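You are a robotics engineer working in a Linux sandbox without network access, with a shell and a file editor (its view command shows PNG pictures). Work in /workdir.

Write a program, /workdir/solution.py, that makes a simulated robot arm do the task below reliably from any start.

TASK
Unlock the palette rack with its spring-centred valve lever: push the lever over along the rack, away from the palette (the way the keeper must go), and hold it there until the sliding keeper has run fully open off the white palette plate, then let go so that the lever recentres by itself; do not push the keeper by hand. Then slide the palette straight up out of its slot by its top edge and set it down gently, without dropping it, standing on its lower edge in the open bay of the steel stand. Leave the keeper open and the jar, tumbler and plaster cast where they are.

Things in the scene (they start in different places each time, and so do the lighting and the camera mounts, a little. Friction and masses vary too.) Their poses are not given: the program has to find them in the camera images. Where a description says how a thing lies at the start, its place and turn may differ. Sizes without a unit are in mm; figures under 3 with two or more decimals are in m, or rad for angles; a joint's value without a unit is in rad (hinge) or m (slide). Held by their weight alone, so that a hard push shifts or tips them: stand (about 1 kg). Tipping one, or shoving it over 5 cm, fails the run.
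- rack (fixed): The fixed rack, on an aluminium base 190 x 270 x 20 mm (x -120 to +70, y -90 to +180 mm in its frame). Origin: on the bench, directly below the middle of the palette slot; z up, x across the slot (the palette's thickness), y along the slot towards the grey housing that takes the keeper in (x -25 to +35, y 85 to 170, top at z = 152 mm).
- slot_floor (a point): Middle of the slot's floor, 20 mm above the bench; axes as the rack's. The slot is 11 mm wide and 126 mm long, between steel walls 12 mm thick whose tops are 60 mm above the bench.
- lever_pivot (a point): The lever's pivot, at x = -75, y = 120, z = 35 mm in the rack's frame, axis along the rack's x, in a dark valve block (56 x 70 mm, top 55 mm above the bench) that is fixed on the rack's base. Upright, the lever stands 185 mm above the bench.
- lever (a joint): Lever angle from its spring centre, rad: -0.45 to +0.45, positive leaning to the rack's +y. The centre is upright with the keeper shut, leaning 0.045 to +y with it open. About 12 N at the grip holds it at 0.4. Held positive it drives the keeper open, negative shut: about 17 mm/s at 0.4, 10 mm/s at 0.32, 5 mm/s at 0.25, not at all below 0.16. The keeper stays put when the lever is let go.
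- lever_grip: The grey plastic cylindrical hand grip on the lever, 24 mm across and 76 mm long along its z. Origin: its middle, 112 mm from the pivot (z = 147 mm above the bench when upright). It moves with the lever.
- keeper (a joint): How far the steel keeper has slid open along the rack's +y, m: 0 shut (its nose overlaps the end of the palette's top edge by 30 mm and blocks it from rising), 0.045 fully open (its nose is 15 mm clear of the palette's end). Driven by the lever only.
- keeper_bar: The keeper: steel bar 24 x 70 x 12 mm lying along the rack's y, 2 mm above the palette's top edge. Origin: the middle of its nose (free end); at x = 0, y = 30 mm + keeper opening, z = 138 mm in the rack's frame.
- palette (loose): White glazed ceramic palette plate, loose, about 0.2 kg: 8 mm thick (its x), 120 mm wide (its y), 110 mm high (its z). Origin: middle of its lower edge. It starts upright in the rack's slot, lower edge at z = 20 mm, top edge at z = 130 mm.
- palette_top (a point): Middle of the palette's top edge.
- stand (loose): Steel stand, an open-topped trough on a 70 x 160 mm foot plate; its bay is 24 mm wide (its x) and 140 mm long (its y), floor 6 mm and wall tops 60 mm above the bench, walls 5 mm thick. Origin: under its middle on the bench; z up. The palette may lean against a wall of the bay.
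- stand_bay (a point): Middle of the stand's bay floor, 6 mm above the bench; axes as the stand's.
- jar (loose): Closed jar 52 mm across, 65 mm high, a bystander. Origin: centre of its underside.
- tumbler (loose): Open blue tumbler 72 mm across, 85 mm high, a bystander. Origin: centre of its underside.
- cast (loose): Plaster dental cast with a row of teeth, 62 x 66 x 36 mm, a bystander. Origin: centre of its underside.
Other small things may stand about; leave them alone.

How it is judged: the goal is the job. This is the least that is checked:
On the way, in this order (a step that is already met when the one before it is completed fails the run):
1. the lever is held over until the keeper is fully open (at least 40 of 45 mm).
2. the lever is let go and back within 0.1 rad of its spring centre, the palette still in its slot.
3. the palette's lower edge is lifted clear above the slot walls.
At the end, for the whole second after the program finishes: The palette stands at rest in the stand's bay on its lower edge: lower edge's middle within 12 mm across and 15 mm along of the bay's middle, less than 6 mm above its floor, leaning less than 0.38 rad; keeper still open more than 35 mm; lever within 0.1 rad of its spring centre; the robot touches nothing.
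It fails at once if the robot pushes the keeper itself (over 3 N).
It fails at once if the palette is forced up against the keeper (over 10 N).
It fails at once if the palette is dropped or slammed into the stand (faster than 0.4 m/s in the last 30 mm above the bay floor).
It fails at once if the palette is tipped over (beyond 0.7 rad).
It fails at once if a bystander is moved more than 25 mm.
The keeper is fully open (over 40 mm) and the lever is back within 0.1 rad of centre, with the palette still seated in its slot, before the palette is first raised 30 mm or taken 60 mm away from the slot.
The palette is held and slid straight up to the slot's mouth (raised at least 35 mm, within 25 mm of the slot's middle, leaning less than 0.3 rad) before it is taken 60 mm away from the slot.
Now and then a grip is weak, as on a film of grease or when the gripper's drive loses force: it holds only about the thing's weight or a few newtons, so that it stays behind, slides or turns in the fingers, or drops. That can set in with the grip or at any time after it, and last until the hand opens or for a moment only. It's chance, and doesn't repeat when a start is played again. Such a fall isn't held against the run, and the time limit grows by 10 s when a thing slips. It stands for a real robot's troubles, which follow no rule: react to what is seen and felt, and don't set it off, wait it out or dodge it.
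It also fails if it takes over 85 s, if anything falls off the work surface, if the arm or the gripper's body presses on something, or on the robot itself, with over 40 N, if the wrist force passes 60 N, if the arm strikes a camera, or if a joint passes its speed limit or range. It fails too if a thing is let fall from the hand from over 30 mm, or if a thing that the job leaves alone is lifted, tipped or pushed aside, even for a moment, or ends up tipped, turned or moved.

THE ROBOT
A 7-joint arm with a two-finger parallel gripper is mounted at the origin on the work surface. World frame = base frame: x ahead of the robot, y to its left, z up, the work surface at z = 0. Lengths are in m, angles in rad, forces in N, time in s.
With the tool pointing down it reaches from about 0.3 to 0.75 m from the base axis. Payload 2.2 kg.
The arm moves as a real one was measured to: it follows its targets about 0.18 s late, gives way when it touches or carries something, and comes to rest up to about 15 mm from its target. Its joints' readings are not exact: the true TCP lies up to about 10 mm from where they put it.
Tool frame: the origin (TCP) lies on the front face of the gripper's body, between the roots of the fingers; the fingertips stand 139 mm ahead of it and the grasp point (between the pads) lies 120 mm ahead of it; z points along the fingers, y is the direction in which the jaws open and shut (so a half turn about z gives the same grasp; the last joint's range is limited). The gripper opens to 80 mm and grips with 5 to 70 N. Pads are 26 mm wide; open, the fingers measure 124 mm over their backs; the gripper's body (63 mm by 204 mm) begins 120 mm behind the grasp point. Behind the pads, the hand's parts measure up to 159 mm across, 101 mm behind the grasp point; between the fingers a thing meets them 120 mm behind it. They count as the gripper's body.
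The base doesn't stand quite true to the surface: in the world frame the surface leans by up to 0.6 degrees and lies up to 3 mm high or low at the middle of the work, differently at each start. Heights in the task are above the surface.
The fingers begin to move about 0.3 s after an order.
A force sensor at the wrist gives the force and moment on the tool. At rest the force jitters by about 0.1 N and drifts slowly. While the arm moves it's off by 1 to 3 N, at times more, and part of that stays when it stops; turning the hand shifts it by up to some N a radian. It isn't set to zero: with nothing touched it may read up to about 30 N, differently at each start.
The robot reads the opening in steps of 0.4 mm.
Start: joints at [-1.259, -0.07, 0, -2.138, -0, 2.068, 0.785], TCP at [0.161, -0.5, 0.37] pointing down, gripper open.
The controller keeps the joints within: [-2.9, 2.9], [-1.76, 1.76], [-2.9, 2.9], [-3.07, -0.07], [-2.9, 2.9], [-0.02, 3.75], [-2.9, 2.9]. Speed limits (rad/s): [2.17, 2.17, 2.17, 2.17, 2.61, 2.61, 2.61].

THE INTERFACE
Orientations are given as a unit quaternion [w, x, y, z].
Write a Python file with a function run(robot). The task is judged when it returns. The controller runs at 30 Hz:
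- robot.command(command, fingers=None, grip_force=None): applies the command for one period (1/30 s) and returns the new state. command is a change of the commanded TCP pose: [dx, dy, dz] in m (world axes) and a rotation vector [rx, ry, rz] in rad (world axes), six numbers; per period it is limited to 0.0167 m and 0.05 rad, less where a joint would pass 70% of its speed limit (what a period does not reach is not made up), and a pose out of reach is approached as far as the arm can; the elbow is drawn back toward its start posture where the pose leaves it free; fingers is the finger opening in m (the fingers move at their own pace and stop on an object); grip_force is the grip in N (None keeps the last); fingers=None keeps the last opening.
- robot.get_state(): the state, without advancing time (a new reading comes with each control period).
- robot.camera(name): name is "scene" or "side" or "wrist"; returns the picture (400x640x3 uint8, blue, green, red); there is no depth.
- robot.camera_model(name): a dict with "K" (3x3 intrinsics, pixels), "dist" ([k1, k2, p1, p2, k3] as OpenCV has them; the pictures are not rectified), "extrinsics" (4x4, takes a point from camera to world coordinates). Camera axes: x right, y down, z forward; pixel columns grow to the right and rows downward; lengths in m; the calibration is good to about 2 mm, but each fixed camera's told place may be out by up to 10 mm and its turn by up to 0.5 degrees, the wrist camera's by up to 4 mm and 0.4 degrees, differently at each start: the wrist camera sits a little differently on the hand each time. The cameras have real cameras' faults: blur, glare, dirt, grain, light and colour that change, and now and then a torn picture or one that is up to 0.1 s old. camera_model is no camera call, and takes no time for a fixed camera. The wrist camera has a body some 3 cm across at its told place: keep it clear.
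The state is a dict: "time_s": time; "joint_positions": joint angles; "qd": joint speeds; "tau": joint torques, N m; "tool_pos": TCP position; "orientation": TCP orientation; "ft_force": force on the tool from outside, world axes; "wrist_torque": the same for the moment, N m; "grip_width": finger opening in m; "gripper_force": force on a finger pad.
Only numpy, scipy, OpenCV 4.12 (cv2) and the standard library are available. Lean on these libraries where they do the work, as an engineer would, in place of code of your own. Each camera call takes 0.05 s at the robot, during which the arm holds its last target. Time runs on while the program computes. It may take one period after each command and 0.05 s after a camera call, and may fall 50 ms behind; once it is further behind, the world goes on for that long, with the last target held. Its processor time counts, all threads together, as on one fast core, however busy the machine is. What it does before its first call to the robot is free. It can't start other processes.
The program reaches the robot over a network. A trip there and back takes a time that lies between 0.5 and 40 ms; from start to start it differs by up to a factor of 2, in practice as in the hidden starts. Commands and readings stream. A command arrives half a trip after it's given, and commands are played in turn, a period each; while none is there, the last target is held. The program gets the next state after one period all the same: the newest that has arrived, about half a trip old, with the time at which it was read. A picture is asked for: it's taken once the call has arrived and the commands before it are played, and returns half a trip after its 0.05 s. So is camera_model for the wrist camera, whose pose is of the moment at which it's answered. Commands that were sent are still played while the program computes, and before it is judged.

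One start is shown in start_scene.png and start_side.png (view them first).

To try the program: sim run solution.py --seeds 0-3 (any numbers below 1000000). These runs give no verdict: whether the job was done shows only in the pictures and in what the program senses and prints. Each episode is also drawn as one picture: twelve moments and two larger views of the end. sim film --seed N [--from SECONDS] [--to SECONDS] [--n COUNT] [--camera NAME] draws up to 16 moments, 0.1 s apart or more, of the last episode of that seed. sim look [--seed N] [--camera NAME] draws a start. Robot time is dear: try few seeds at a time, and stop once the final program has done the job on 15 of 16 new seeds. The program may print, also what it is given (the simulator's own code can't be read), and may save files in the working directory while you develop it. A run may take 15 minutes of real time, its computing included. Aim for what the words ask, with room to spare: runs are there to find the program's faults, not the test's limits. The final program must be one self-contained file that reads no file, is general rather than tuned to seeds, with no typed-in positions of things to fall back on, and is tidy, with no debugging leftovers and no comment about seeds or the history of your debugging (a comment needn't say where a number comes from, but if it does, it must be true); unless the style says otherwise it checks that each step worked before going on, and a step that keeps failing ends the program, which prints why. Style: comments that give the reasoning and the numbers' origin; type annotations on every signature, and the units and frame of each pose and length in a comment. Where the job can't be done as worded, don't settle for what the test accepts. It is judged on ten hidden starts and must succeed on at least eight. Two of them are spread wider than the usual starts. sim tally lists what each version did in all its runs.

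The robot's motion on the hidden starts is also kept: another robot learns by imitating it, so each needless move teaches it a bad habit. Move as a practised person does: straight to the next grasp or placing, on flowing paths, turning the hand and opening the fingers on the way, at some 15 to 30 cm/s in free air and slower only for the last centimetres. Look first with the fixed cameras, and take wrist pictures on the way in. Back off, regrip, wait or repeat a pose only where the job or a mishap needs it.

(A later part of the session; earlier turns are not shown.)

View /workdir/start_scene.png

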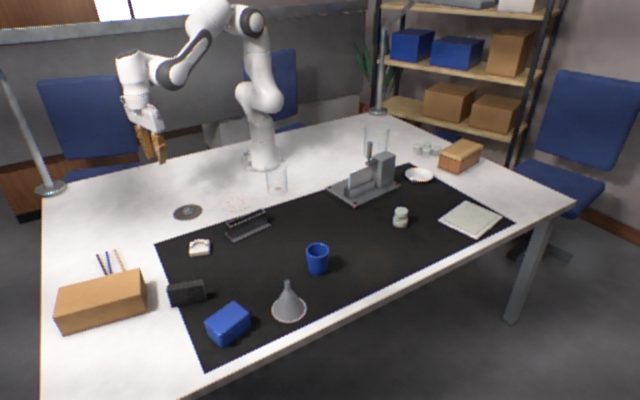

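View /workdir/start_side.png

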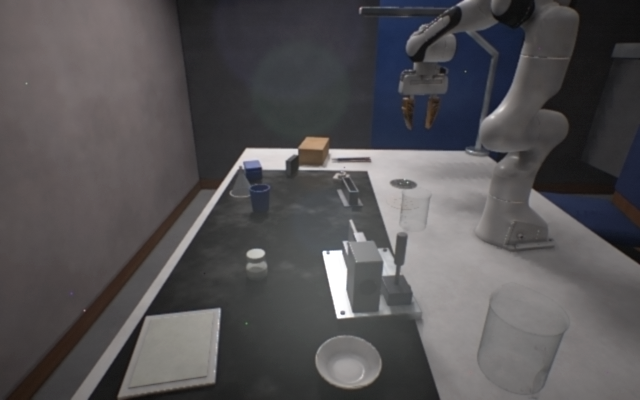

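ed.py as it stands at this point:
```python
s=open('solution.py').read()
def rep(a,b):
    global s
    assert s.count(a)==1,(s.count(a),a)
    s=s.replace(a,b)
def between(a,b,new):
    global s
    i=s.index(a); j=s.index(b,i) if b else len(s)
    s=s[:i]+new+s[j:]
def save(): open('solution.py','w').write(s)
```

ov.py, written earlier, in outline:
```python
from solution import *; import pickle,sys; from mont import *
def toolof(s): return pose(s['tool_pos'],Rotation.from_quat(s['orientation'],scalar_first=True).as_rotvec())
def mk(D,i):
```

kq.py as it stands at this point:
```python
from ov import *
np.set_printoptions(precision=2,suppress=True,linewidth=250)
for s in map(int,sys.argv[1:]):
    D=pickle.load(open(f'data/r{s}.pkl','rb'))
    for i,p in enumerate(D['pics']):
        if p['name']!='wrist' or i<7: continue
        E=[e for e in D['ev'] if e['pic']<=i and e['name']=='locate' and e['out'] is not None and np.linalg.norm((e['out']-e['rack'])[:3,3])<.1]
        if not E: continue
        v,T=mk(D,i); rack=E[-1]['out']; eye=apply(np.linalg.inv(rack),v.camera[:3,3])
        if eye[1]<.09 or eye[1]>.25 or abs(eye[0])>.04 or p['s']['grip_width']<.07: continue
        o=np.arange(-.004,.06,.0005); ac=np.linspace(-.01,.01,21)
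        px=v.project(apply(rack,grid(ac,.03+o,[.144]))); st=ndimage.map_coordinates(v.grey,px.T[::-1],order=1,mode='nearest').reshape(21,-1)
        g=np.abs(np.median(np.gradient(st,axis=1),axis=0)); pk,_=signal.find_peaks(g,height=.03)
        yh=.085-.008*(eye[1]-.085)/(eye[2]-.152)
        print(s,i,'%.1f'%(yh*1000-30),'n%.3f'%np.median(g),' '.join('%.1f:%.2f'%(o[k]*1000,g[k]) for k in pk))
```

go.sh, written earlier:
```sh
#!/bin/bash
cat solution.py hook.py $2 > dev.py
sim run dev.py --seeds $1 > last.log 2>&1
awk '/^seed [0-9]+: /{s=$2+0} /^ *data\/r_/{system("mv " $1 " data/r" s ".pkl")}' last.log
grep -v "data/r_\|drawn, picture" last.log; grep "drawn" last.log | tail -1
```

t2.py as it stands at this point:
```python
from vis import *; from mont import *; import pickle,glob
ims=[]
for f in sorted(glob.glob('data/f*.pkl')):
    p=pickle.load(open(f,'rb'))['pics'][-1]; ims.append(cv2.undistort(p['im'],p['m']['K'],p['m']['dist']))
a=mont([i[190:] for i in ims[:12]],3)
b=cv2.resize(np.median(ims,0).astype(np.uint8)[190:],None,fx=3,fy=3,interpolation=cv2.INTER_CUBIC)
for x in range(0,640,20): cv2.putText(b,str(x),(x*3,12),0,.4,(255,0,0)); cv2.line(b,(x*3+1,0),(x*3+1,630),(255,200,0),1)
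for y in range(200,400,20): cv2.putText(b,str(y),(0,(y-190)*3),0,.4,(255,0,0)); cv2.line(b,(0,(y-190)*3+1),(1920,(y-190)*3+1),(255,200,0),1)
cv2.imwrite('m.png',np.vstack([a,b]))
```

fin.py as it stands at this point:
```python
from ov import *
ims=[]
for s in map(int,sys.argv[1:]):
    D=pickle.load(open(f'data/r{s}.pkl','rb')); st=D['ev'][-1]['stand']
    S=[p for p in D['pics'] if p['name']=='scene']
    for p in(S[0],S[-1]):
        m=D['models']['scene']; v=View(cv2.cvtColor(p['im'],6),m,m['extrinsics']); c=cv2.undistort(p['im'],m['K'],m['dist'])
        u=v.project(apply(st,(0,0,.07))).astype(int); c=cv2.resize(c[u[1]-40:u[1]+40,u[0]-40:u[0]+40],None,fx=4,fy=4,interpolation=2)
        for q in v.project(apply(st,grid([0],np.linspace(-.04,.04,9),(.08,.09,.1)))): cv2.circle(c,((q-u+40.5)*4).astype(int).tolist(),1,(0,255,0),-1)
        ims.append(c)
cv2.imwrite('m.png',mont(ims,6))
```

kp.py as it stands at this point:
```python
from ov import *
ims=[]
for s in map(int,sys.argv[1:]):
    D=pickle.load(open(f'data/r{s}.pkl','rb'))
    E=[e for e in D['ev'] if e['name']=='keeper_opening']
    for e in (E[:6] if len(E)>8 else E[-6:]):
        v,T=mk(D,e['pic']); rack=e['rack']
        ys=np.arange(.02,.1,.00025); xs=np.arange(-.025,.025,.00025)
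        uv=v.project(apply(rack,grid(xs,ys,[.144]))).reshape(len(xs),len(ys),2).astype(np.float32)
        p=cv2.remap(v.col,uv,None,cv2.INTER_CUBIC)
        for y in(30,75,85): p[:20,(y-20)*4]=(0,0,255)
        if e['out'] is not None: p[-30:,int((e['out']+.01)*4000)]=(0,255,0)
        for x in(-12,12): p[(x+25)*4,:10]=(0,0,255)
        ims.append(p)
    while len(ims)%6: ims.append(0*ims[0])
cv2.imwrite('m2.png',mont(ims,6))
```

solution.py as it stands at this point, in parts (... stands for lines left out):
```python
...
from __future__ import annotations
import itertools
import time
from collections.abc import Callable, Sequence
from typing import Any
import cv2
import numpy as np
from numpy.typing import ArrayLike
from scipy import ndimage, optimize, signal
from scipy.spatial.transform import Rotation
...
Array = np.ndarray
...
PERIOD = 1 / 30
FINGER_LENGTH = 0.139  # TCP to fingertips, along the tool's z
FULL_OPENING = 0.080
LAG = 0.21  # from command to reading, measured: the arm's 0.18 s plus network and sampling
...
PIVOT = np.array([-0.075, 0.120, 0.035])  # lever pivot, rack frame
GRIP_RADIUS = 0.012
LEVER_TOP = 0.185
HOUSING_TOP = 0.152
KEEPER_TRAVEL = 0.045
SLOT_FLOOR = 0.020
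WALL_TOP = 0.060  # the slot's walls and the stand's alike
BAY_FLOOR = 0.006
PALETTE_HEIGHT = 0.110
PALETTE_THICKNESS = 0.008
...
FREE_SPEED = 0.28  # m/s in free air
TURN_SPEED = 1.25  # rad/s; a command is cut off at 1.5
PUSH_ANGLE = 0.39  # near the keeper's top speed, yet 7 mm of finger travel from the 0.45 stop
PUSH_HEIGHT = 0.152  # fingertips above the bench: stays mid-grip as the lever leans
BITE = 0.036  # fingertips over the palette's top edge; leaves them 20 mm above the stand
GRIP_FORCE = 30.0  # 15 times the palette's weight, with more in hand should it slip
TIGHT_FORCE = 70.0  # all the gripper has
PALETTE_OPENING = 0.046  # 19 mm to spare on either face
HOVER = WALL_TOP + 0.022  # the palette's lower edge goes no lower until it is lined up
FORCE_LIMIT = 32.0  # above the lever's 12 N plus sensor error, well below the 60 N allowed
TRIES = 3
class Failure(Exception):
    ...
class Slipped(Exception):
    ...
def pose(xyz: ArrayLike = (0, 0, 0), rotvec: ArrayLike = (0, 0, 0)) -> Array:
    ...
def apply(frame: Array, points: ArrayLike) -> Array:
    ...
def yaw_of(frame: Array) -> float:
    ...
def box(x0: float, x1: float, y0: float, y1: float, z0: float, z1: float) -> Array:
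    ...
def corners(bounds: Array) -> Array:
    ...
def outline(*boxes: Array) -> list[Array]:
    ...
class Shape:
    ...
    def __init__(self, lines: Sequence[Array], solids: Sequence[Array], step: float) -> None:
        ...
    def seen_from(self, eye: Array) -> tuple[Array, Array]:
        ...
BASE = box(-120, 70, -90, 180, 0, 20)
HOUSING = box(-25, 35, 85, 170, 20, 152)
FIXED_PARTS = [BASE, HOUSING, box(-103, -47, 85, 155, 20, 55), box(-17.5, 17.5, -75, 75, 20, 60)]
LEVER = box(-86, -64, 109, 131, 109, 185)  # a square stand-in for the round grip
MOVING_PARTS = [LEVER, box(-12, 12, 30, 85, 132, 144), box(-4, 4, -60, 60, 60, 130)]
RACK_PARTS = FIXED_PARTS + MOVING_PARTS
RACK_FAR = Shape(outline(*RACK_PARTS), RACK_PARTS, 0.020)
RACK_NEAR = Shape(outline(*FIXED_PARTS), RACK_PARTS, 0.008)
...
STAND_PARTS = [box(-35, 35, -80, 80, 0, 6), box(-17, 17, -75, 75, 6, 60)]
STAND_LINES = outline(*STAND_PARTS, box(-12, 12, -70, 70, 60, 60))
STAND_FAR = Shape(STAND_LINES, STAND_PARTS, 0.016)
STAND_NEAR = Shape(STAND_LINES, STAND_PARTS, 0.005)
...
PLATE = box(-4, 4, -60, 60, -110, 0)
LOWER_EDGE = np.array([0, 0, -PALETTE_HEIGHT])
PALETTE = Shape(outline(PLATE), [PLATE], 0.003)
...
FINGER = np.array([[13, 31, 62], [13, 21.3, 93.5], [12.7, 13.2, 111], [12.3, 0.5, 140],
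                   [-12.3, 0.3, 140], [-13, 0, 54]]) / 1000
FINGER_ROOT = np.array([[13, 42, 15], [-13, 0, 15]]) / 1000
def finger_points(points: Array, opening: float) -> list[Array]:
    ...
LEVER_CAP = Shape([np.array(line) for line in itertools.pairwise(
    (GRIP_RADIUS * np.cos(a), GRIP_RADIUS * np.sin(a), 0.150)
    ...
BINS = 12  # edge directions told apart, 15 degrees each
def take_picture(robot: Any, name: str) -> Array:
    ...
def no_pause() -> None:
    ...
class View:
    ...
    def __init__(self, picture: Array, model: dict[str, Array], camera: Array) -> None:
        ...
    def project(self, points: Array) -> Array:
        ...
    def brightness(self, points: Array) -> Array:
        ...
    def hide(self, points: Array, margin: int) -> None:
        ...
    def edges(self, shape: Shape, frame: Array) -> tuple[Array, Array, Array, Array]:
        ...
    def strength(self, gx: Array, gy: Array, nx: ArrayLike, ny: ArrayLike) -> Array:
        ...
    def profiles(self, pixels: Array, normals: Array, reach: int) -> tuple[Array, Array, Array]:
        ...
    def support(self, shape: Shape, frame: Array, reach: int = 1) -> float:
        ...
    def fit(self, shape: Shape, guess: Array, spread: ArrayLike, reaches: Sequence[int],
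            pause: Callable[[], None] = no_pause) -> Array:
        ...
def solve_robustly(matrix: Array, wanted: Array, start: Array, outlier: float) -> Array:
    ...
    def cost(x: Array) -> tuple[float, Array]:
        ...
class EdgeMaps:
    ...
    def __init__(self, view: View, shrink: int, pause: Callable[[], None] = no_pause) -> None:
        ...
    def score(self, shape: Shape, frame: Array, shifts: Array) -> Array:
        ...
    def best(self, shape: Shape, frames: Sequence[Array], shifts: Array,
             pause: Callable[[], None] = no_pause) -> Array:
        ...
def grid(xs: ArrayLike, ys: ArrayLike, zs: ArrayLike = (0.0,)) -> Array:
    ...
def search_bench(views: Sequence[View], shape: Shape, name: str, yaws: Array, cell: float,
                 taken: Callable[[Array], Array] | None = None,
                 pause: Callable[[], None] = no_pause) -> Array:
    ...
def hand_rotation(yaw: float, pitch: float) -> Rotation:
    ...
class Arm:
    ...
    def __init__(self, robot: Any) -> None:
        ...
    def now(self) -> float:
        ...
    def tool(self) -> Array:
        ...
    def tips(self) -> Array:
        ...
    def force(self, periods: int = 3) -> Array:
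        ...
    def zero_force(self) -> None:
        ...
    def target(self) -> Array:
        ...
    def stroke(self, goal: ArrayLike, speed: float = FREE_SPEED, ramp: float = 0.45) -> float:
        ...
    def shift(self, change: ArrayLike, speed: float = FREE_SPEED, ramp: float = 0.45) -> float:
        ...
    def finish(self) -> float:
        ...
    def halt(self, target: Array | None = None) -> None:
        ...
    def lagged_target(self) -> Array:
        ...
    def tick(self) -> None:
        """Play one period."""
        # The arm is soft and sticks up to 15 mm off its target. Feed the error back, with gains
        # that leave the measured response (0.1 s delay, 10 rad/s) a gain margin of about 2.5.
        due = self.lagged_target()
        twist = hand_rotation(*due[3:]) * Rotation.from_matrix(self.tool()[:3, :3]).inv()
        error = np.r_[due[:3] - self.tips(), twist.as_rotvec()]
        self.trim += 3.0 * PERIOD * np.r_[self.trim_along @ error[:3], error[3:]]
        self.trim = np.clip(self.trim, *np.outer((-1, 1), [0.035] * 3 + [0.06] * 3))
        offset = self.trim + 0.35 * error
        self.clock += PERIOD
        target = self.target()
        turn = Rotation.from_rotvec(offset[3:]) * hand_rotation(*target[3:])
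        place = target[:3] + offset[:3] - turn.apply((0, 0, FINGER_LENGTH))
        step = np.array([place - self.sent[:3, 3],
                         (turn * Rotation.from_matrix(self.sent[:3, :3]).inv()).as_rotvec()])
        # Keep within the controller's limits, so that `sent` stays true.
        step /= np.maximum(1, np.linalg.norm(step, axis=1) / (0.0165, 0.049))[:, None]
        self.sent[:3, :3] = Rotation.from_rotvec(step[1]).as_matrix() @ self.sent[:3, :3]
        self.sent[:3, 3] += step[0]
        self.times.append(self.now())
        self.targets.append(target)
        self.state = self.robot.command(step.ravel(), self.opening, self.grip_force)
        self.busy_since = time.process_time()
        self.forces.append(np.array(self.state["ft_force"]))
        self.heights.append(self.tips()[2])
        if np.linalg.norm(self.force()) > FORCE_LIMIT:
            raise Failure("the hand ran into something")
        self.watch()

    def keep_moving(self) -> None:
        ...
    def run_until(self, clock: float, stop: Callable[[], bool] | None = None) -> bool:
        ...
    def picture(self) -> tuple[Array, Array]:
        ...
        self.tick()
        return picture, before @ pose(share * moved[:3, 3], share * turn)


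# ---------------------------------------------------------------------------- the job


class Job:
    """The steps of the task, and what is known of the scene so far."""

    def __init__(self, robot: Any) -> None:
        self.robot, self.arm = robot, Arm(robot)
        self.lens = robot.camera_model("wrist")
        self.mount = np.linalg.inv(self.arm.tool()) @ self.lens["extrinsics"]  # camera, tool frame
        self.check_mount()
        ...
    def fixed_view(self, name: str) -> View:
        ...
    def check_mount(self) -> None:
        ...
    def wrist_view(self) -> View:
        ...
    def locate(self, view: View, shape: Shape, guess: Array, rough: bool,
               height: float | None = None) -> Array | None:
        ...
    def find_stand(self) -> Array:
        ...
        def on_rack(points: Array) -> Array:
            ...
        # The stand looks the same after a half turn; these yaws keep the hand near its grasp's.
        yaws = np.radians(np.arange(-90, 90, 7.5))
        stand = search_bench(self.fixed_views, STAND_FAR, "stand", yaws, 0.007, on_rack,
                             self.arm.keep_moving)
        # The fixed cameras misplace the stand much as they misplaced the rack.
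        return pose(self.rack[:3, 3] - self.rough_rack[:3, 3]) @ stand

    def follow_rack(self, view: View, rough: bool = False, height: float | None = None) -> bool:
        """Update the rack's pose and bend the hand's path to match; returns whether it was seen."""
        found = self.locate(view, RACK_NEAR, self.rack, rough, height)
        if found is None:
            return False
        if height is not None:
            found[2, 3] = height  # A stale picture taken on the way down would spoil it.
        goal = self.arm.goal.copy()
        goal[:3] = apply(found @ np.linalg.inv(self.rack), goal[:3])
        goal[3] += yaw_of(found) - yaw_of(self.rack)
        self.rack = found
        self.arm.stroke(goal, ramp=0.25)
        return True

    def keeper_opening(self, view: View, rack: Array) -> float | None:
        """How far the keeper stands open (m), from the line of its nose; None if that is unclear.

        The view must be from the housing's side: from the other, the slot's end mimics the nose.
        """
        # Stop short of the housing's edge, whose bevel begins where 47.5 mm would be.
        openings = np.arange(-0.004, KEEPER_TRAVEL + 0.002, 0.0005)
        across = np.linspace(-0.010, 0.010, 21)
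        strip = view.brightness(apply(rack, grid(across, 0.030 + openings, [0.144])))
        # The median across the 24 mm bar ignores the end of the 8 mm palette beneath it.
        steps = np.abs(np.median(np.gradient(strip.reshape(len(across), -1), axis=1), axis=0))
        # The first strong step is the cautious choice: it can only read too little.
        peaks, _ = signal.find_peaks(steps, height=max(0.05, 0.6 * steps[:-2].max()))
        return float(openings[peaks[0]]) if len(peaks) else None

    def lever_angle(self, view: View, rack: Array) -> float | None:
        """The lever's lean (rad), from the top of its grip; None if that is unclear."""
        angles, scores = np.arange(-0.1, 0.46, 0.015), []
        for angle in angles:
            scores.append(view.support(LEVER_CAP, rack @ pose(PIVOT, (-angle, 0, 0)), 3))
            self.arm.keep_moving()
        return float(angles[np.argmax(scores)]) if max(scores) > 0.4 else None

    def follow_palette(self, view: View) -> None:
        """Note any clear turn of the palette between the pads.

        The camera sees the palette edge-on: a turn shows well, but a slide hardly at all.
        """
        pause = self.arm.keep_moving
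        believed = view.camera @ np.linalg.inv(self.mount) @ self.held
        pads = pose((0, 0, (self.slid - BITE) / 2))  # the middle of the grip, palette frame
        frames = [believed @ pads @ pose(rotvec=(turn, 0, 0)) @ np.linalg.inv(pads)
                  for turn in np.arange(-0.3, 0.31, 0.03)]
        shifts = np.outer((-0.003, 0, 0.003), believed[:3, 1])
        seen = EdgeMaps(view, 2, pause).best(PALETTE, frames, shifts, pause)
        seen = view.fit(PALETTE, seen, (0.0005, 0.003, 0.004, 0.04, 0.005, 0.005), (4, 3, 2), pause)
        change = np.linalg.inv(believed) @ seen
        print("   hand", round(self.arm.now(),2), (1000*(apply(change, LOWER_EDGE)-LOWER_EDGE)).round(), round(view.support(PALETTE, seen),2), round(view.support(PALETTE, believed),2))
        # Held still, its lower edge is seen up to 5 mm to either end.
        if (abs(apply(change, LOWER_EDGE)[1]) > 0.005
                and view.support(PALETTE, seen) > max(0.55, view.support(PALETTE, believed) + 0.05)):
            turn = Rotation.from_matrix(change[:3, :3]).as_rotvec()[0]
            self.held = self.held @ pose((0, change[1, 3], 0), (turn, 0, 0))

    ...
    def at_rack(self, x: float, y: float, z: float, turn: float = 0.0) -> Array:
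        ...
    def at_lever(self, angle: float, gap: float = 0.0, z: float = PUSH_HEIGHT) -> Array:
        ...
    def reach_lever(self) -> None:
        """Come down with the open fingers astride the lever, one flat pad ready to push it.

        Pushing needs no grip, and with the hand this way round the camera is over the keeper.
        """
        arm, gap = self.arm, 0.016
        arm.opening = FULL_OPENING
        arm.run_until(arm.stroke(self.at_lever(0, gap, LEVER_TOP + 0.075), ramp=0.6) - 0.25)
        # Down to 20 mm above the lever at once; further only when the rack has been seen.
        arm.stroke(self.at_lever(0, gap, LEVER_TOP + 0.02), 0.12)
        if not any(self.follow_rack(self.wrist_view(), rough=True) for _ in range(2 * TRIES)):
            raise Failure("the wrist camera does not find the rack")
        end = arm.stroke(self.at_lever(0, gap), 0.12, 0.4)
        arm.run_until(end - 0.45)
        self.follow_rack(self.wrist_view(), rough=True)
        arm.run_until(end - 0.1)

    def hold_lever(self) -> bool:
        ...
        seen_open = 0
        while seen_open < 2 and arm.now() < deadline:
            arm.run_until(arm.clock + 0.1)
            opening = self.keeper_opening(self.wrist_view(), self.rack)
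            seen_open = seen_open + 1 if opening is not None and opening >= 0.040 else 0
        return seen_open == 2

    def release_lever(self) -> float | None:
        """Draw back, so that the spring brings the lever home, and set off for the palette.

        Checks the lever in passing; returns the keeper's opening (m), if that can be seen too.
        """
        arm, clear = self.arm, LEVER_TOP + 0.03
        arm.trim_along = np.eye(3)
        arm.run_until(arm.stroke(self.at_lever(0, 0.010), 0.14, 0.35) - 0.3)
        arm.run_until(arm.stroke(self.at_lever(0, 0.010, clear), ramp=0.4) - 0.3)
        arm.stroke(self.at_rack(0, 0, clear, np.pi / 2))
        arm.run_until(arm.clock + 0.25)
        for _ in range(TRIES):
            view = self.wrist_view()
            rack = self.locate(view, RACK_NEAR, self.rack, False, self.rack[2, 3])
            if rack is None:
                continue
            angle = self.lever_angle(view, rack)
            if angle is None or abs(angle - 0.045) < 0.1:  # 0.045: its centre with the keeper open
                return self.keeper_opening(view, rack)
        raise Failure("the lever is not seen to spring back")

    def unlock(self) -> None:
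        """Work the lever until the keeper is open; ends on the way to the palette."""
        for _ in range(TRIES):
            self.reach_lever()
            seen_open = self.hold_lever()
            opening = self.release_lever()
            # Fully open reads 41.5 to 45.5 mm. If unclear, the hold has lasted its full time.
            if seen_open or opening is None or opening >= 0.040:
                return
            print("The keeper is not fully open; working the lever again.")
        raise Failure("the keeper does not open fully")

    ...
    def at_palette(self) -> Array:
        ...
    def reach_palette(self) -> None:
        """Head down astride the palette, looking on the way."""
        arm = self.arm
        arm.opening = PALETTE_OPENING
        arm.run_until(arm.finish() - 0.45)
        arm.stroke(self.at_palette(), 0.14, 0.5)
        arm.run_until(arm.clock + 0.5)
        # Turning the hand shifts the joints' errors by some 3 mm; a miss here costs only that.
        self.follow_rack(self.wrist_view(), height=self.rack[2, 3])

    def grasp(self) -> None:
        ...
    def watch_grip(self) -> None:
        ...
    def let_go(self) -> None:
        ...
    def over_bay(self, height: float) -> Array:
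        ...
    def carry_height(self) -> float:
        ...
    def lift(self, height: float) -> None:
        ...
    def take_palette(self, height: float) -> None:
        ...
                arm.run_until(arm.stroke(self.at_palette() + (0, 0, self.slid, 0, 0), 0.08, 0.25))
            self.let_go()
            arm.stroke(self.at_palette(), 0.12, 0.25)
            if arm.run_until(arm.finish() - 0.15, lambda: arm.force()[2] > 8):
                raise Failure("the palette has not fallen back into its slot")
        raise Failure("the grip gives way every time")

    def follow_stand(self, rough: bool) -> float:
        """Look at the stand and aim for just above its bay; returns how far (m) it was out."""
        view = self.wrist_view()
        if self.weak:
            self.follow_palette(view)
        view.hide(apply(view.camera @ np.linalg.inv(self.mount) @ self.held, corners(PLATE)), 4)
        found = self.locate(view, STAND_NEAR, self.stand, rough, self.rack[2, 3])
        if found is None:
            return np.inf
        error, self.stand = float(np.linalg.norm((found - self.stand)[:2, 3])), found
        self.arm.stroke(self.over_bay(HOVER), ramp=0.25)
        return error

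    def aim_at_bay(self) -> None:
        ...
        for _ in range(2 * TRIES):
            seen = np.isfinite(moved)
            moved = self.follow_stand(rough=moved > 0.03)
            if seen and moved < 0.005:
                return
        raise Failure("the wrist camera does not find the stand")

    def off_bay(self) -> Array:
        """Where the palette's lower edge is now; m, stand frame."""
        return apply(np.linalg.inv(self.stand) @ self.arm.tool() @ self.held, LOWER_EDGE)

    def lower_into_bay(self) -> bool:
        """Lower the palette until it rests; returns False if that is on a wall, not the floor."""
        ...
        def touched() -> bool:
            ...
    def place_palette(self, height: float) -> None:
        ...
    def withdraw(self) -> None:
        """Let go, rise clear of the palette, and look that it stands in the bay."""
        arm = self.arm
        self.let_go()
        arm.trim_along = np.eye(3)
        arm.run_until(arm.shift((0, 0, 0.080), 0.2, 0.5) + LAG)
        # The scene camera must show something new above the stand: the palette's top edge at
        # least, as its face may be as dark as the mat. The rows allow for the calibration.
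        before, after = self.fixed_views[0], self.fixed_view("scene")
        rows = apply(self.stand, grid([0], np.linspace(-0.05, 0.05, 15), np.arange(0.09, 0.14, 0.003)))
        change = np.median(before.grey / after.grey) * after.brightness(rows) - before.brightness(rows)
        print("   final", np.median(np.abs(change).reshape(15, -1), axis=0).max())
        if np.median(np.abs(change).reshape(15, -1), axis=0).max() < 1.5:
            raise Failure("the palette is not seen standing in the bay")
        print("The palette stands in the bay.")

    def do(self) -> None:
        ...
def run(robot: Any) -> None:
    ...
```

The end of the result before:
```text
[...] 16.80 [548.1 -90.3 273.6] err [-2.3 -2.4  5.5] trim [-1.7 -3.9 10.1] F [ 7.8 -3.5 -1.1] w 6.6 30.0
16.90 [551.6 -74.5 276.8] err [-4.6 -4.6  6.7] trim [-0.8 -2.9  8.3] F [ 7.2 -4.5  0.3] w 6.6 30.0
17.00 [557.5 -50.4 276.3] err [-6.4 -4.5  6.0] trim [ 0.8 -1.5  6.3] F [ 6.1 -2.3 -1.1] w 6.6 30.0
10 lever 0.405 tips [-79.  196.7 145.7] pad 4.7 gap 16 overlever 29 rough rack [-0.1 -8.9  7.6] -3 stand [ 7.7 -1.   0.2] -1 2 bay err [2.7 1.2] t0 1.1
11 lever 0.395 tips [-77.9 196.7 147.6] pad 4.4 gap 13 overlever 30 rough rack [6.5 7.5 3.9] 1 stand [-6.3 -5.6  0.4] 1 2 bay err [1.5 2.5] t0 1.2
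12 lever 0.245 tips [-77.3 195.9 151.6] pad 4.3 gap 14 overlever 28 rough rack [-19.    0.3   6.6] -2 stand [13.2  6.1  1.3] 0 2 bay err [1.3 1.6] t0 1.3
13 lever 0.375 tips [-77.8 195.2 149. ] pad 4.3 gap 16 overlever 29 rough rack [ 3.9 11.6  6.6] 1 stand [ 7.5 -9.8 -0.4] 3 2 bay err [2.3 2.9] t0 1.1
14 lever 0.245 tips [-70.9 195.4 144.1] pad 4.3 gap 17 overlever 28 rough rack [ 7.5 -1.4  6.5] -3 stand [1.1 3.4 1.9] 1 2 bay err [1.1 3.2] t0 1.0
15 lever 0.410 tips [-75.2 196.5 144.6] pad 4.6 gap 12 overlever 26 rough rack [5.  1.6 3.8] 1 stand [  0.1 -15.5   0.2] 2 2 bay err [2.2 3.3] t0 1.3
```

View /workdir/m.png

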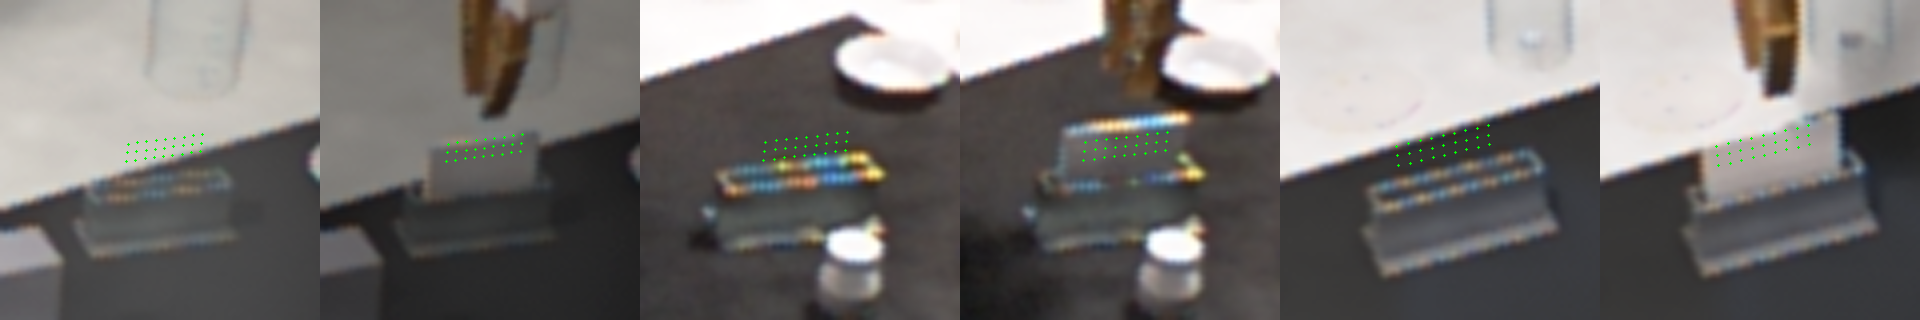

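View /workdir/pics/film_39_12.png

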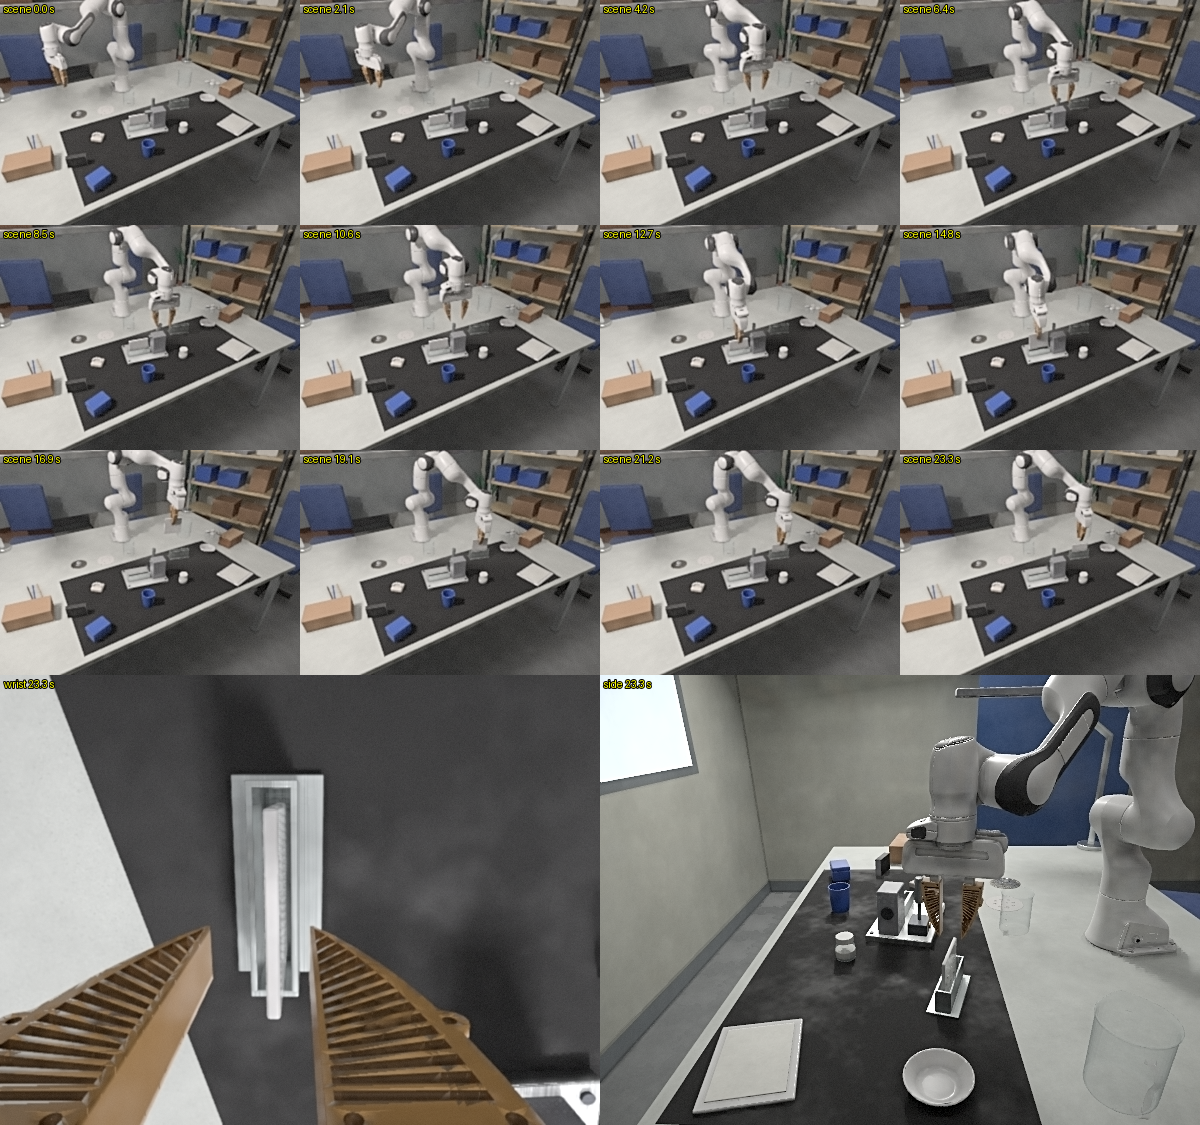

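```bash
cd /workdir; python3 - <<'E'
from ed import *
rep("[0.035] * 3 + [0.06] * 3","[0.05] * 3 + [0.15] * 3")
rep("np.arange(0.09, 0.14, 0.003)","np.arange(0.06, 0.14, 0.003)")
between("    def follow_rack","    def keeper_opening",'''    def follow_rack(self, rough: bool = False, height: float | None = None) -> float:
        """Look at the rack and bend the hand's path to match; returns how far (m) it was out.

        That is infinite if the rack is not seen. For the arguments see `locate`.
        """
        found = self.locate(self.wrist_view(), RACK_NEAR, self.rack, rough, height)
        if found is None:
            return np.inf
        if height is not None:
            found[2, 3] = height  # A stale picture taken on the way down would spoil it.
        goal = self.arm.goal.copy()
        goal[:3] = apply(found @ np.linalg.inv(self.rack), goal[:3])
        goal[3] += yaw_of(found) - yaw_of(self.rack)
        self.arm.stroke(goal, ramp=0.25)
        error, self.rack = float(np.linalg.norm((found - self.rack)[:3, 3])), found
        return error

''')
rep('''class Job:
''','''def confirm(look: Callable[[], float], tolerance: float, name: str) -> None:
    """Look until a picture bears out what is believed to `tolerance` (m); one may be torn or old."""
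    if not any(look() < tolerance for _ in range(2 * TRIES)):
        raise Failure(f"the wrist camera cannot make out where the {name} is")


class Job:
''')
between("        if not any(self.follow_rack(self.wrist_view(), rough","    def release_lever",'''        confirm(lambda: self.follow_rack(rough=True), np.inf, "rack")
        end = arm.stroke(self.at_lever(0, gap), 0.12, 0.4)
        arm.run_until(end - 0.45)
        confirm(lambda: self.follow_rack(rough=True), 0.008, "rack")
        arm.run_until(arm.finish() - 0.15)

    def push_lever(self) -> bool:
        """Push the lever over; returns whether its spring is felt."""
        arm = self.arm
        arm.zero_force()
        # Trim against the spring only: across it, the trim would wind up against friction.
        arm.trim_along = np.outer(self.rack[:3, 1], self.rack[:3, 1])
        arm.run_until(arm.stroke(self.at_lever(PUSH_ANGLE), 0.09, 0.4) + LAG)
        return bool(-arm.force() @ self.rack[:3, 1] > 4)  # about 9 N are due

    def hold_lever(self) -> bool:
        """Hold the lever over; returns whether the keeper was seen to open fully."""
        arm = self.arm
        deadline = arm.now() + 5.0  # enough even at 10 mm/s
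        confirm(self.follow_rack, 0.005, "rack")  # At rest, this is the sharpest fix of all.
        if self.stand is None:
            self.stand = self.find_stand()  # The wait is the time for this long search.
        # After two sightings of 40 mm, the time it takes to draw back is enough for the last 5.
        seen_open = 0
        while seen_open < 2 and arm.now() < deadline:
            arm.run_until(arm.clock + 0.1)
            opening = self.keeper_opening(self.wrist_view(), self.rack)
            seen_open = seen_open + 1 if opening is not None and opening >= 0.040 else 0
        return seen_open == 2

''')
between("    def lever_angle","    def follow_palette",'''    def lever_is_home(self, view: View, rack: Array) -> bool:
        """Whether the top of the grip is seen within 0.1 rad of the lever's centre."""
        angles, scores = np.arange(-0.1, 0.46, 0.015), []
        for angle in angles:
            scores.append(view.support(LEVER_CAP, rack @ pose(PIVOT, (-angle, 0, 0)), 3))
            self.arm.keep_moving()
        home = np.abs(angles - 0.045) < 0.08  # The centre leans 0.045 with the keeper open.
        print("   lever", angles[np.argmax(scores)].round(3), np.array(scores)[home].max().round(2), np.array(scores)[~home].max().round(2))
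        # The grip's sides give a fair match anywhere near it, hence the allowance.
        return bool(np.array(scores)[home].max() >= 0.85 * max(scores))

''')
rep("""            if rack is None:
                continue
            angle = self.lever_angle(view, rack)
            if angle is None or abs(angle - 0.045) < 0.1:  # 0.045: its centre with the keeper open
""","""            if rack is not None and self.lever_is_home(view, rack):
""")
between("            seen_open = self.hold_lever()","            print(\"The keeper is not",'''            pushed = self.push_lever()
            seen_open = pushed and self.hold_lever()
            opening = self.release_lever()
            # If neither view shows the nose, the felt push has lasted its full time.
            if pushed and (seen_open or opening is None or opening >= 0.040):
                return
''')
rep("""        # Turning the hand shifts the joints' errors by some 3 mm; a miss here costs only that.
        self.follow_rack(self.wrist_view(), height=self.rack[2, 3])
""","""        # Turning the hand shifts the joints' errors by some 3 mm.
        confirm(lambda: self.follow_rack(height=self.rack[2, 3]), 0.008, "palette")
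""")
between("    def follow_stand","    def off_bay",'''    def follow_stand(self) -> float:
        """Look at the stand and aim for just above its bay; returns how far (m) it was out.

        That is infinite if the stand is not seen.
        """
        view = self.wrist_view()
        if self.weak:
            self.follow_palette(view)
        view.hide(apply(view.camera @ np.linalg.inv(self.mount) @ self.held, corners(PLATE)), 4)
        found = self.locate(view, STAND_NEAR, self.stand, rough=True, height=self.rack[2, 3])
        if found is None:
            return np.inf
        error, self.stand = float(np.linalg.norm((found - self.stand)[:2, 3])), found
        self.arm.stroke(self.over_bay(HOVER), ramp=0.25)
        return error

    def aim_at_bay(self) -> None:
        """Come down to just above the bay, looking until two pictures agree on where it is."""
        arm = self.arm
        end = arm.stroke(self.over_bay(HOVER), 0.15, 0.5)
        arm.run_until(arm.clock + 0.15)
        confirm(self.follow_stand, np.inf, "stand")
        arm.run_until(end - 0.7)  # A later picture is a nearer one.
        confirm(self.follow_stand, 0.005, "stand")

''')
save()
E
cat > t8.py <<'E'
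import solution as S
from solution import *; import pickle,glob,sys
class A: keep_moving=staticmethod(lambda:None)
orig=np.argmax
def spy(t,*a,**k):
    if getattr(t,'ndim',0)==3:
        kk,i,j=np.unravel_index(orig(t),t.shape); u=t.copy(); r=9 if t.shape[1]>60 else 6; u[:,max(i-r,0):i+r,max(j-r,0):j+r]=0; print('%.2f/%.2f'%(t.max(),u.max()),end='  ')
    return orig(t,*a,**k)
np.argmax=spy
for f in sorted(glob.glob(sys.argv[1])):
    D=pickle.load(open(f,'rb')); j=Job.__new__(Job); j.arm=A; j.fixed_views=[]
    for n in('scene','side'):
        P=[p for p in D['pics'] if p['name']==n][:3]; m=P[0].get('m') or D['models'][n]
        j.fixed_views.append(View(np.median([cv2.cvtColor(p['im'],6) for p in P],0),m,m['extrinsics']))
    print(f,end=' '); j.rack=j.rough_rack=search_bench(j.fixed_views,RACK_FAR,'rack',np.radians(np.arange(-72,73,8)),.0105); st=j.find_stand()
    print(j.rack[:2,3].round(3),round(np.degrees(yaw_of(j.rack))),st[:2,3].round(3),round(np.degrees(yaw_of(st))))
E
OMP_NUM_THREADS=1 python3 t8.py 'data/f*.pkl'
cat > t9.py <<'E'
from ov import *
for s in map(int,sys.argv[1:]):
    D=pickle.load(open(f'data/r{s}.pkl','rb')); st=D['ev'][-1]['stand']; m=D['models']['scene']
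    S=[cv2.cvtColor(p['im'],6) for p in D['pics'] if p['name']=='scene']
    b,a=View(np.median(S[:3],0),m,m['extrinsics']),View(np.median(S[-3:],0),m,m['extrinsics']); o=[]
    for T in(st,st@pose((.2,0,0)),st@pose((0.05,.17,0))):
        rows=apply(T,grid([0],np.linspace(-.05,.05,15),np.arange(.06,.14,.003))); ch=np.median(b.grey/a.grey)*a.brightness(rows)-b.brightness(rows); o.append(round(float(np.median(abs(ch).reshape(15,-1),0).max()),1))
    print(s,o,end='; ')
E
python3 t9.py $(seq 4 15)
```

```text
data/f00.pkl 0.42/0.22  0.38/0.28  [0.542 0.074] -16 [ 0.588 -0.182] 7
data/f01.pkl 0.43/0.24  0.50/0.27  [ 0.553 -0.294] 16 [0.637 0.224] 0
data/f02.pkl 0.42/0.24  0.45/0.33  [0.48  0.242] -16 [ 0.665 -0.126] -15
data/f03.pkl 0.45/0.26  0.49/0.29  [ 0.501 -0.304] 0 [0.651 0.063] -15
data/f04.pkl 0.41/0.21  0.45/0.30  [0.542 0.273] -16 [ 0.609 -0.196] -15
data/f05.pkl 0.43/0.28  0.44/0.27  [ 0.564 -0.315] -8 [0.581 0.112] -15
data/f06.pkl 0.44/0.26  0.47/0.28  [0.532 0.126] 0 [ 0.588 -0.175] -7
data/f07.pkl 0.47/0.26  0.47/0.30  [ 0.542 -0.22 ] -8 [0.504 0.245] 15
data/f08.pkl 0.47/0.25  0.49/0.29  [0.48  0.147] 8 [ 0.574 -0.224] -7
data/f09.pkl 0.42/0.25  0.51/0.28  [ 0.553 -0.116] 8 [0.665 0.098] 15
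data/f10.pkl 0.44/0.25  0.45/0.30  [0.532 0.084] -8 [ 0.588 -0.273] 15
data/f11.pkl 0.45/0.22  0.46/0.29  [0.542 0.105] -16 [ 0.637 -0.182] -15
data/f12.pkl 0.48/0.27  0.50/0.30  [ 0.606 -0.158] -8 [0.483 0.252] -15
data/f13.pkl 0.45/0.27  0.49/0.30  [ 0.532 -0.116] -8 [0.665 0.245] -22
data/f14.pkl 0.42/0.23  0.47/0.29  [ 0.679 -0.126] 16 [0.658 0.259] 7
data/f15.pkl 0.43/0.21  0.48/0.30  [0.532 0.231] -16 [ 0.518 -0.238] -7
data/f16.pkl 0.46/0.28  0.46/0.27  [ 0.626 -0.189] -8 [0.511 0.266] 15
data/f17.pkl 0.42/0.26  0.42/0.30  [0.542 0.252] -8 [ 0.476 -0.168] 7
data/f18.pkl 0.44/0.24  0.43/0.29  [ 0.584 -0.094] -16 [0.63  0.217] 0
data/f19.pkl 0.46/0.26  0.49/0.34  [ 0.553 -0.273] -16 [0.644 0.196] 0
4 [3.7, 0.9, 0.7]; 5 [2.8, 0.3, 0.2]; 6 [4.3, 1.0, 0.9]; 7 [6.8, 0.0, 0.1]; 8 [6.6, 1.5, 1.4]; 9 [5.0, 0.2, 0.1]; 10 [4.8, 0.2, 0.1]; 11 [4.4, 0.8, 1.4]; 12 [3.0, 0.1, 1.2]; 13 [4.6, 0.1, 0.3]; 14 [5.8, 0.8, 1.1]; 15 [5.5, 0.1, 0.7];
```

```bash
cd /workdir; sed -i 's/axis=0).max() < 1.5/axis=0).max() < 2.0/' solution.py
cat > inj1.py <<'E'

_S=dict(n=0)
def _inject(R,a,f,g):
    # momentary loss of grip in mid-carry
    if f==0 and a.state['gripper_force']>5 and a.tips()[2]>.2 or _S['n']:
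        _S['n']+=1
        if 22<=_S['n']<24: return 0.0086,g
    return f,g
E
cat > inj2.py <<'E'

_S=dict(n=0)
def _inject(R,a,f,g):
    # the palette falls back into the slot, and the fingers then close on nothing
    if f==0 and a.state['gripper_force']>5 or _S['n']:
        _S['n']+=1
        if 19<=_S['n']<25: return 0.010,g
    return f,g
E
./go.sh 16 inj1.py; ./go.sh 17 inj2.py; ./go.sh 18 inj1.py
```

```text
seed 16: ran (25.72 s, 0.88 s of it while the program computed)
  peaks (forces smoothed over 0.04 s; joint_speed as a share of its limit): {'wrist_N': 9.73, 'joint_speed': 0.57}
  printed:
       lever 0.035 0.68 0.53
    The grip did not hold; gripping again.
    The grip is weakening; tightening it.
       hand 19.79 [ 0. -2. -0.] 0.75 0.69
       hand 20.46 [ 0. -1. -1.] 0.75 0.71
       hand 20.73 [ 0. -2. -0.] 0.83 0.8
       landed [ 2.3  0.3 10.2] [-1.3 -0.3  4. ]
       final 1.7000284
    Stopped: the palette is not seen standing in the bay.
       keeper [28.0, 30.5, 33.5, 36.0, 38.5, 41.0, 43.5, 45.0] lever [] miss 0
       minforce [(4.8, 70), (6.6, 28), (6.6, 30), (7.0, 19), (7.3, 11), (7.7, 2), (7.7, 3), (7.7, 8), (7.7, 9)]
    END t=24.4
1 run
seed 16 drawn, picture: /workdir/pics/film_40_16.png
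seed 17: ran (26.96 s, 0.66 s of it while the program computed)
  peaks (forces smoothed over 0.04 s; joint_speed as a share of its limit): {'wrist_N': 9.86, 'joint_speed': 0.59}
  printed:
       lever 0.035 0.84 0.37
    The grip is weakening; tightening it.
    The grip did not hold; gripping again.
    The grip is weakening; tightening it.
       hand 21.46 [ 0. -2. -0.] 0.82 0.82
       hand 21.93 [ 0. -1. -1.] 0.84 0.79
       landed [ 1.8 -0.6  7.4] [-1.  -0.4  3.6]
       final 4.247114
    The palette stands in the bay.
       keeper [42.0, 44.0, 9.5] lever [] miss 0
       minforce [(0.7, 0), (1.5, 0), (2.6, 0), (5.1, 0), (5.1, 70), (6.6, 30), (7.0, 18), (7.0, 20), (7.3, 15), (7.3, 16), (7.7, 0)]
    END t=25.6
1 run
seed 17 drawn, picture: /workdir/pics/film_41_17.png
seed 18: ran (24.95 s, 0.62 s of it while the program computed)
  peaks (forces smoothed over 0.04 s; joint_speed as a share of its limit): {'wrist_N': 9.33, 'joint_speed': 0.6}
  printed:
       lever 0.035 0.8 0.42
    The grip is weakening; tightening it.
       hand 19.27 [ 0. -9.  1.] 0.78 0.76
       hand 19.75 [ 0. -6.  0.] 0.7 0.7
       landed [ 1.8 -1.8 12.3] [-0.4 -1.1  4.4]
       final 2.6974068
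    The palette stands in the bay.
       keeper [31.5, 34.0, 38.5, None, None, None, None, None, None, None, None, None, None, None, 45.0] lever [] miss 0
       minforce [(5.9, 70), (6.6, 30), (7.0, 23), (7.0, 24), (7.7, 5)]
    END t=23.6
1 run
seed 18 drawn, picture: /workdir/pics/film_42_18.png
```

```bash
cd /workdir; sed -i "s/rack=e\['rack'\]/rack=e['args'][0]/" kp.py; python3 kp.py 16 17 18; python3 fin.py 16 18; python3 -c "
import cv2,numpy as np
a=cv2.imread('m2.png');b=cv2.imread('m.png');cv2.imwrite('m.png',np.vstack([a,b]))"; python3 kq.py 17 18; python3 - <<'E'
import pickle
for s in(16,17,18):
    L=pickle.load(open(f'/workdir/data/r{s}.pkl','rb'))['log']; last=None
    for l in L:
        k=(round(l['grip_width']*1000,1),round(l['gripper_force']))
        if l['grip_width']<.012 and k!=last: print(s,'%.2f z%.0f'%(l['time_s'],l['tips'][2]*1000),k,end=' | ')
        last=k
    print()
E
```

View /workdir/m.png

```text
17 8 54.1 n0.009 8.0:0.23 10.0:0.27 42.0:0.05 50.0:0.14 55.5:0.25
17 9 50.9 n0.008 12.0:0.09 39.0:0.04 41.5:0.04 43.5:0.07 46.0:0.08 49.0:0.12 50.5:0.44
17 10 50.7 n0.007 30.0:0.03 42.0:0.08 44.0:0.04 46.0:0.07 47.0:0.07 48.5:0.10 50.5:0.39
17 11 50.7 n0.008 44.0:0.08 45.0:0.05 47.0:0.07 49.0:0.11 50.5:0.43 52.5:0.04
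17 12 54.0 n0.014 9.5:0.06 29.5:0.04 31.0:0.06 32.0:0.05 34.5:0.10 39.5:0.06 43.5:0.08 45.0:0.10 49.0:0.14 53.5:0.14 55.5:0.20
18 8 54.1 n0.011 0.0:0.09 2.0:0.17 43.0:0.08 50.0:0.16 53.5:0.04 56.0:0.12
18 9 51.2 n0.009 1.0:0.16 2.5:0.08 46.0:0.04 48.5:0.04 50.0:0.08
18 10 50.9 n0.007 31.5:0.11 33.0:0.07 42.5:0.04 45.0:0.03 48.0:0.04 49.5:0.08
18 11 50.9 n0.007 34.0:0.05 35.5:0.08 48.0:0.04 49.5:0.08
18 12 50.8 n0.007 38.5:0.06 45.5:0.03 48.0:0.04 49.5:0.09
18 13 50.8 n0.006 47.5:0.04 49.5:0.10
18 14 50.8 n0.005 48.0:0.04 49.5:0.08
18 15 50.8 n0.006 48.0:0.04 49.5:0.09
18 16 50.8 n0.006 47.5:0.04 49.5:0.09
18 17 50.8 n0.005 42.5:0.04 48.0:0.03 49.5:0.08
18 18 50.8 n0.006 48.0:0.04 49.5:0.09
18 19 50.8 n0.005 42.0:0.04 43.0:0.03 48.0:0.03 49.5:0.09
18 20 50.9 n0.005 42.0:0.05 48.0:0.04 49.5:0.09
18 21 50.9 n0.005 42.5:0.05 48.0:0.04 49.5:0.09
18 22 50.9 n0.006 42.5:0.04 48.0:0.04 49.5:0.09
18 23 50.9 n0.005 42.5:0.04 48.0:0.04 49.5:0.09
18 24 53.9 n0.009 29.5:0.05 43.0:0.09 45.0:0.17 49.0:0.14 52.0:0.04 55.0:0.10
16 14.06 z99 (8.8, 0) | 16 14.09 z99 (6.6, 30) | 16 14.29 z99 (7.3, 11) | 16 14.32 z99 (7.7, 9) | 16 14.36 z99 (7.7, 8) | 16 15.16 z101 (8.1, 1) | 16 15.19 z101 (9.9, 0) | 16 16.02 z103 (8.8, 0) | 16 16.06 z103 (6.6, 30) | 16 18.52 z313 (7.0, 19) | 16 18.56 z313 (7.7, 3) | 16 18.59 z313 (7.7, 2) | 16 18.62 z313 (6.6, 28) | 16 18.66 z313 (4.8, 70) | 16 22.82 z94 (5.5, 43) | 16 22.86 z94 (7.3, 9) | 16 22.89 z94 (9.9, 0) | 
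17 14.35 z98 (8.8, 0) | 17 14.38 z98 (6.6, 30) | 17 15.32 z133 (7.0, 18) | 17 15.35 z136 (8.4, 0) | 17 15.38 z140 (9.2, 0) | 17 15.42 z143 (9.5, 0) | 17 15.45 z147 (9.9, 0) | 17 15.52 z155 (9.5, 0) | 17 15.55 z159 (7.7, 0) | 17 15.58 z164 (5.1, 0) | 17 15.62 z169 (2.6, 0) | 17 15.65 z175 (1.5, 0) | 17 15.68 z180 (0.7, 0) | 17 15.72 z186 (0.4, 0) | 17 16.02 z224 (0.7, 0) | 17 16.05 z224 (2.6, 0) | 17 16.08 z224 (5.1, 0) | 17 16.12 z224 (8.1, 0) | 17 16.15 z223 (11.4, 0) | 17 18.02 z97 (8.8, 0) | 17 18.05 z97 (6.6, 30) | 17 20.45 z276 (7.0, 20) | 17 20.48 z276 (7.3, 16) | 17 20.52 z277 (7.3, 15) | 17 20.55 z277 (5.1, 70) | 17 24.02 z85 (5.9, 40) | 17 24.06 z85 (7.7, 6) | 17 24.09 z85 (10.3, 0) | 
18 16.22 z95 (9.5, 0) | 18 16.25 z96 (6.6, 30) | 18 18.72 z271 (7.0, 24) | 18 18.75 z271 (7.7, 5) | 18 18.78 z271 (8.1, 0) | 18 18.82 z271 (7.0, 23) | 18 18.85 z272 (5.9, 70) | 18 22.02 z88 (6.2, 38) | 18 22.05 z88 (7.7, 7) | 18 22.08 z88 (9.9, 0) |
```

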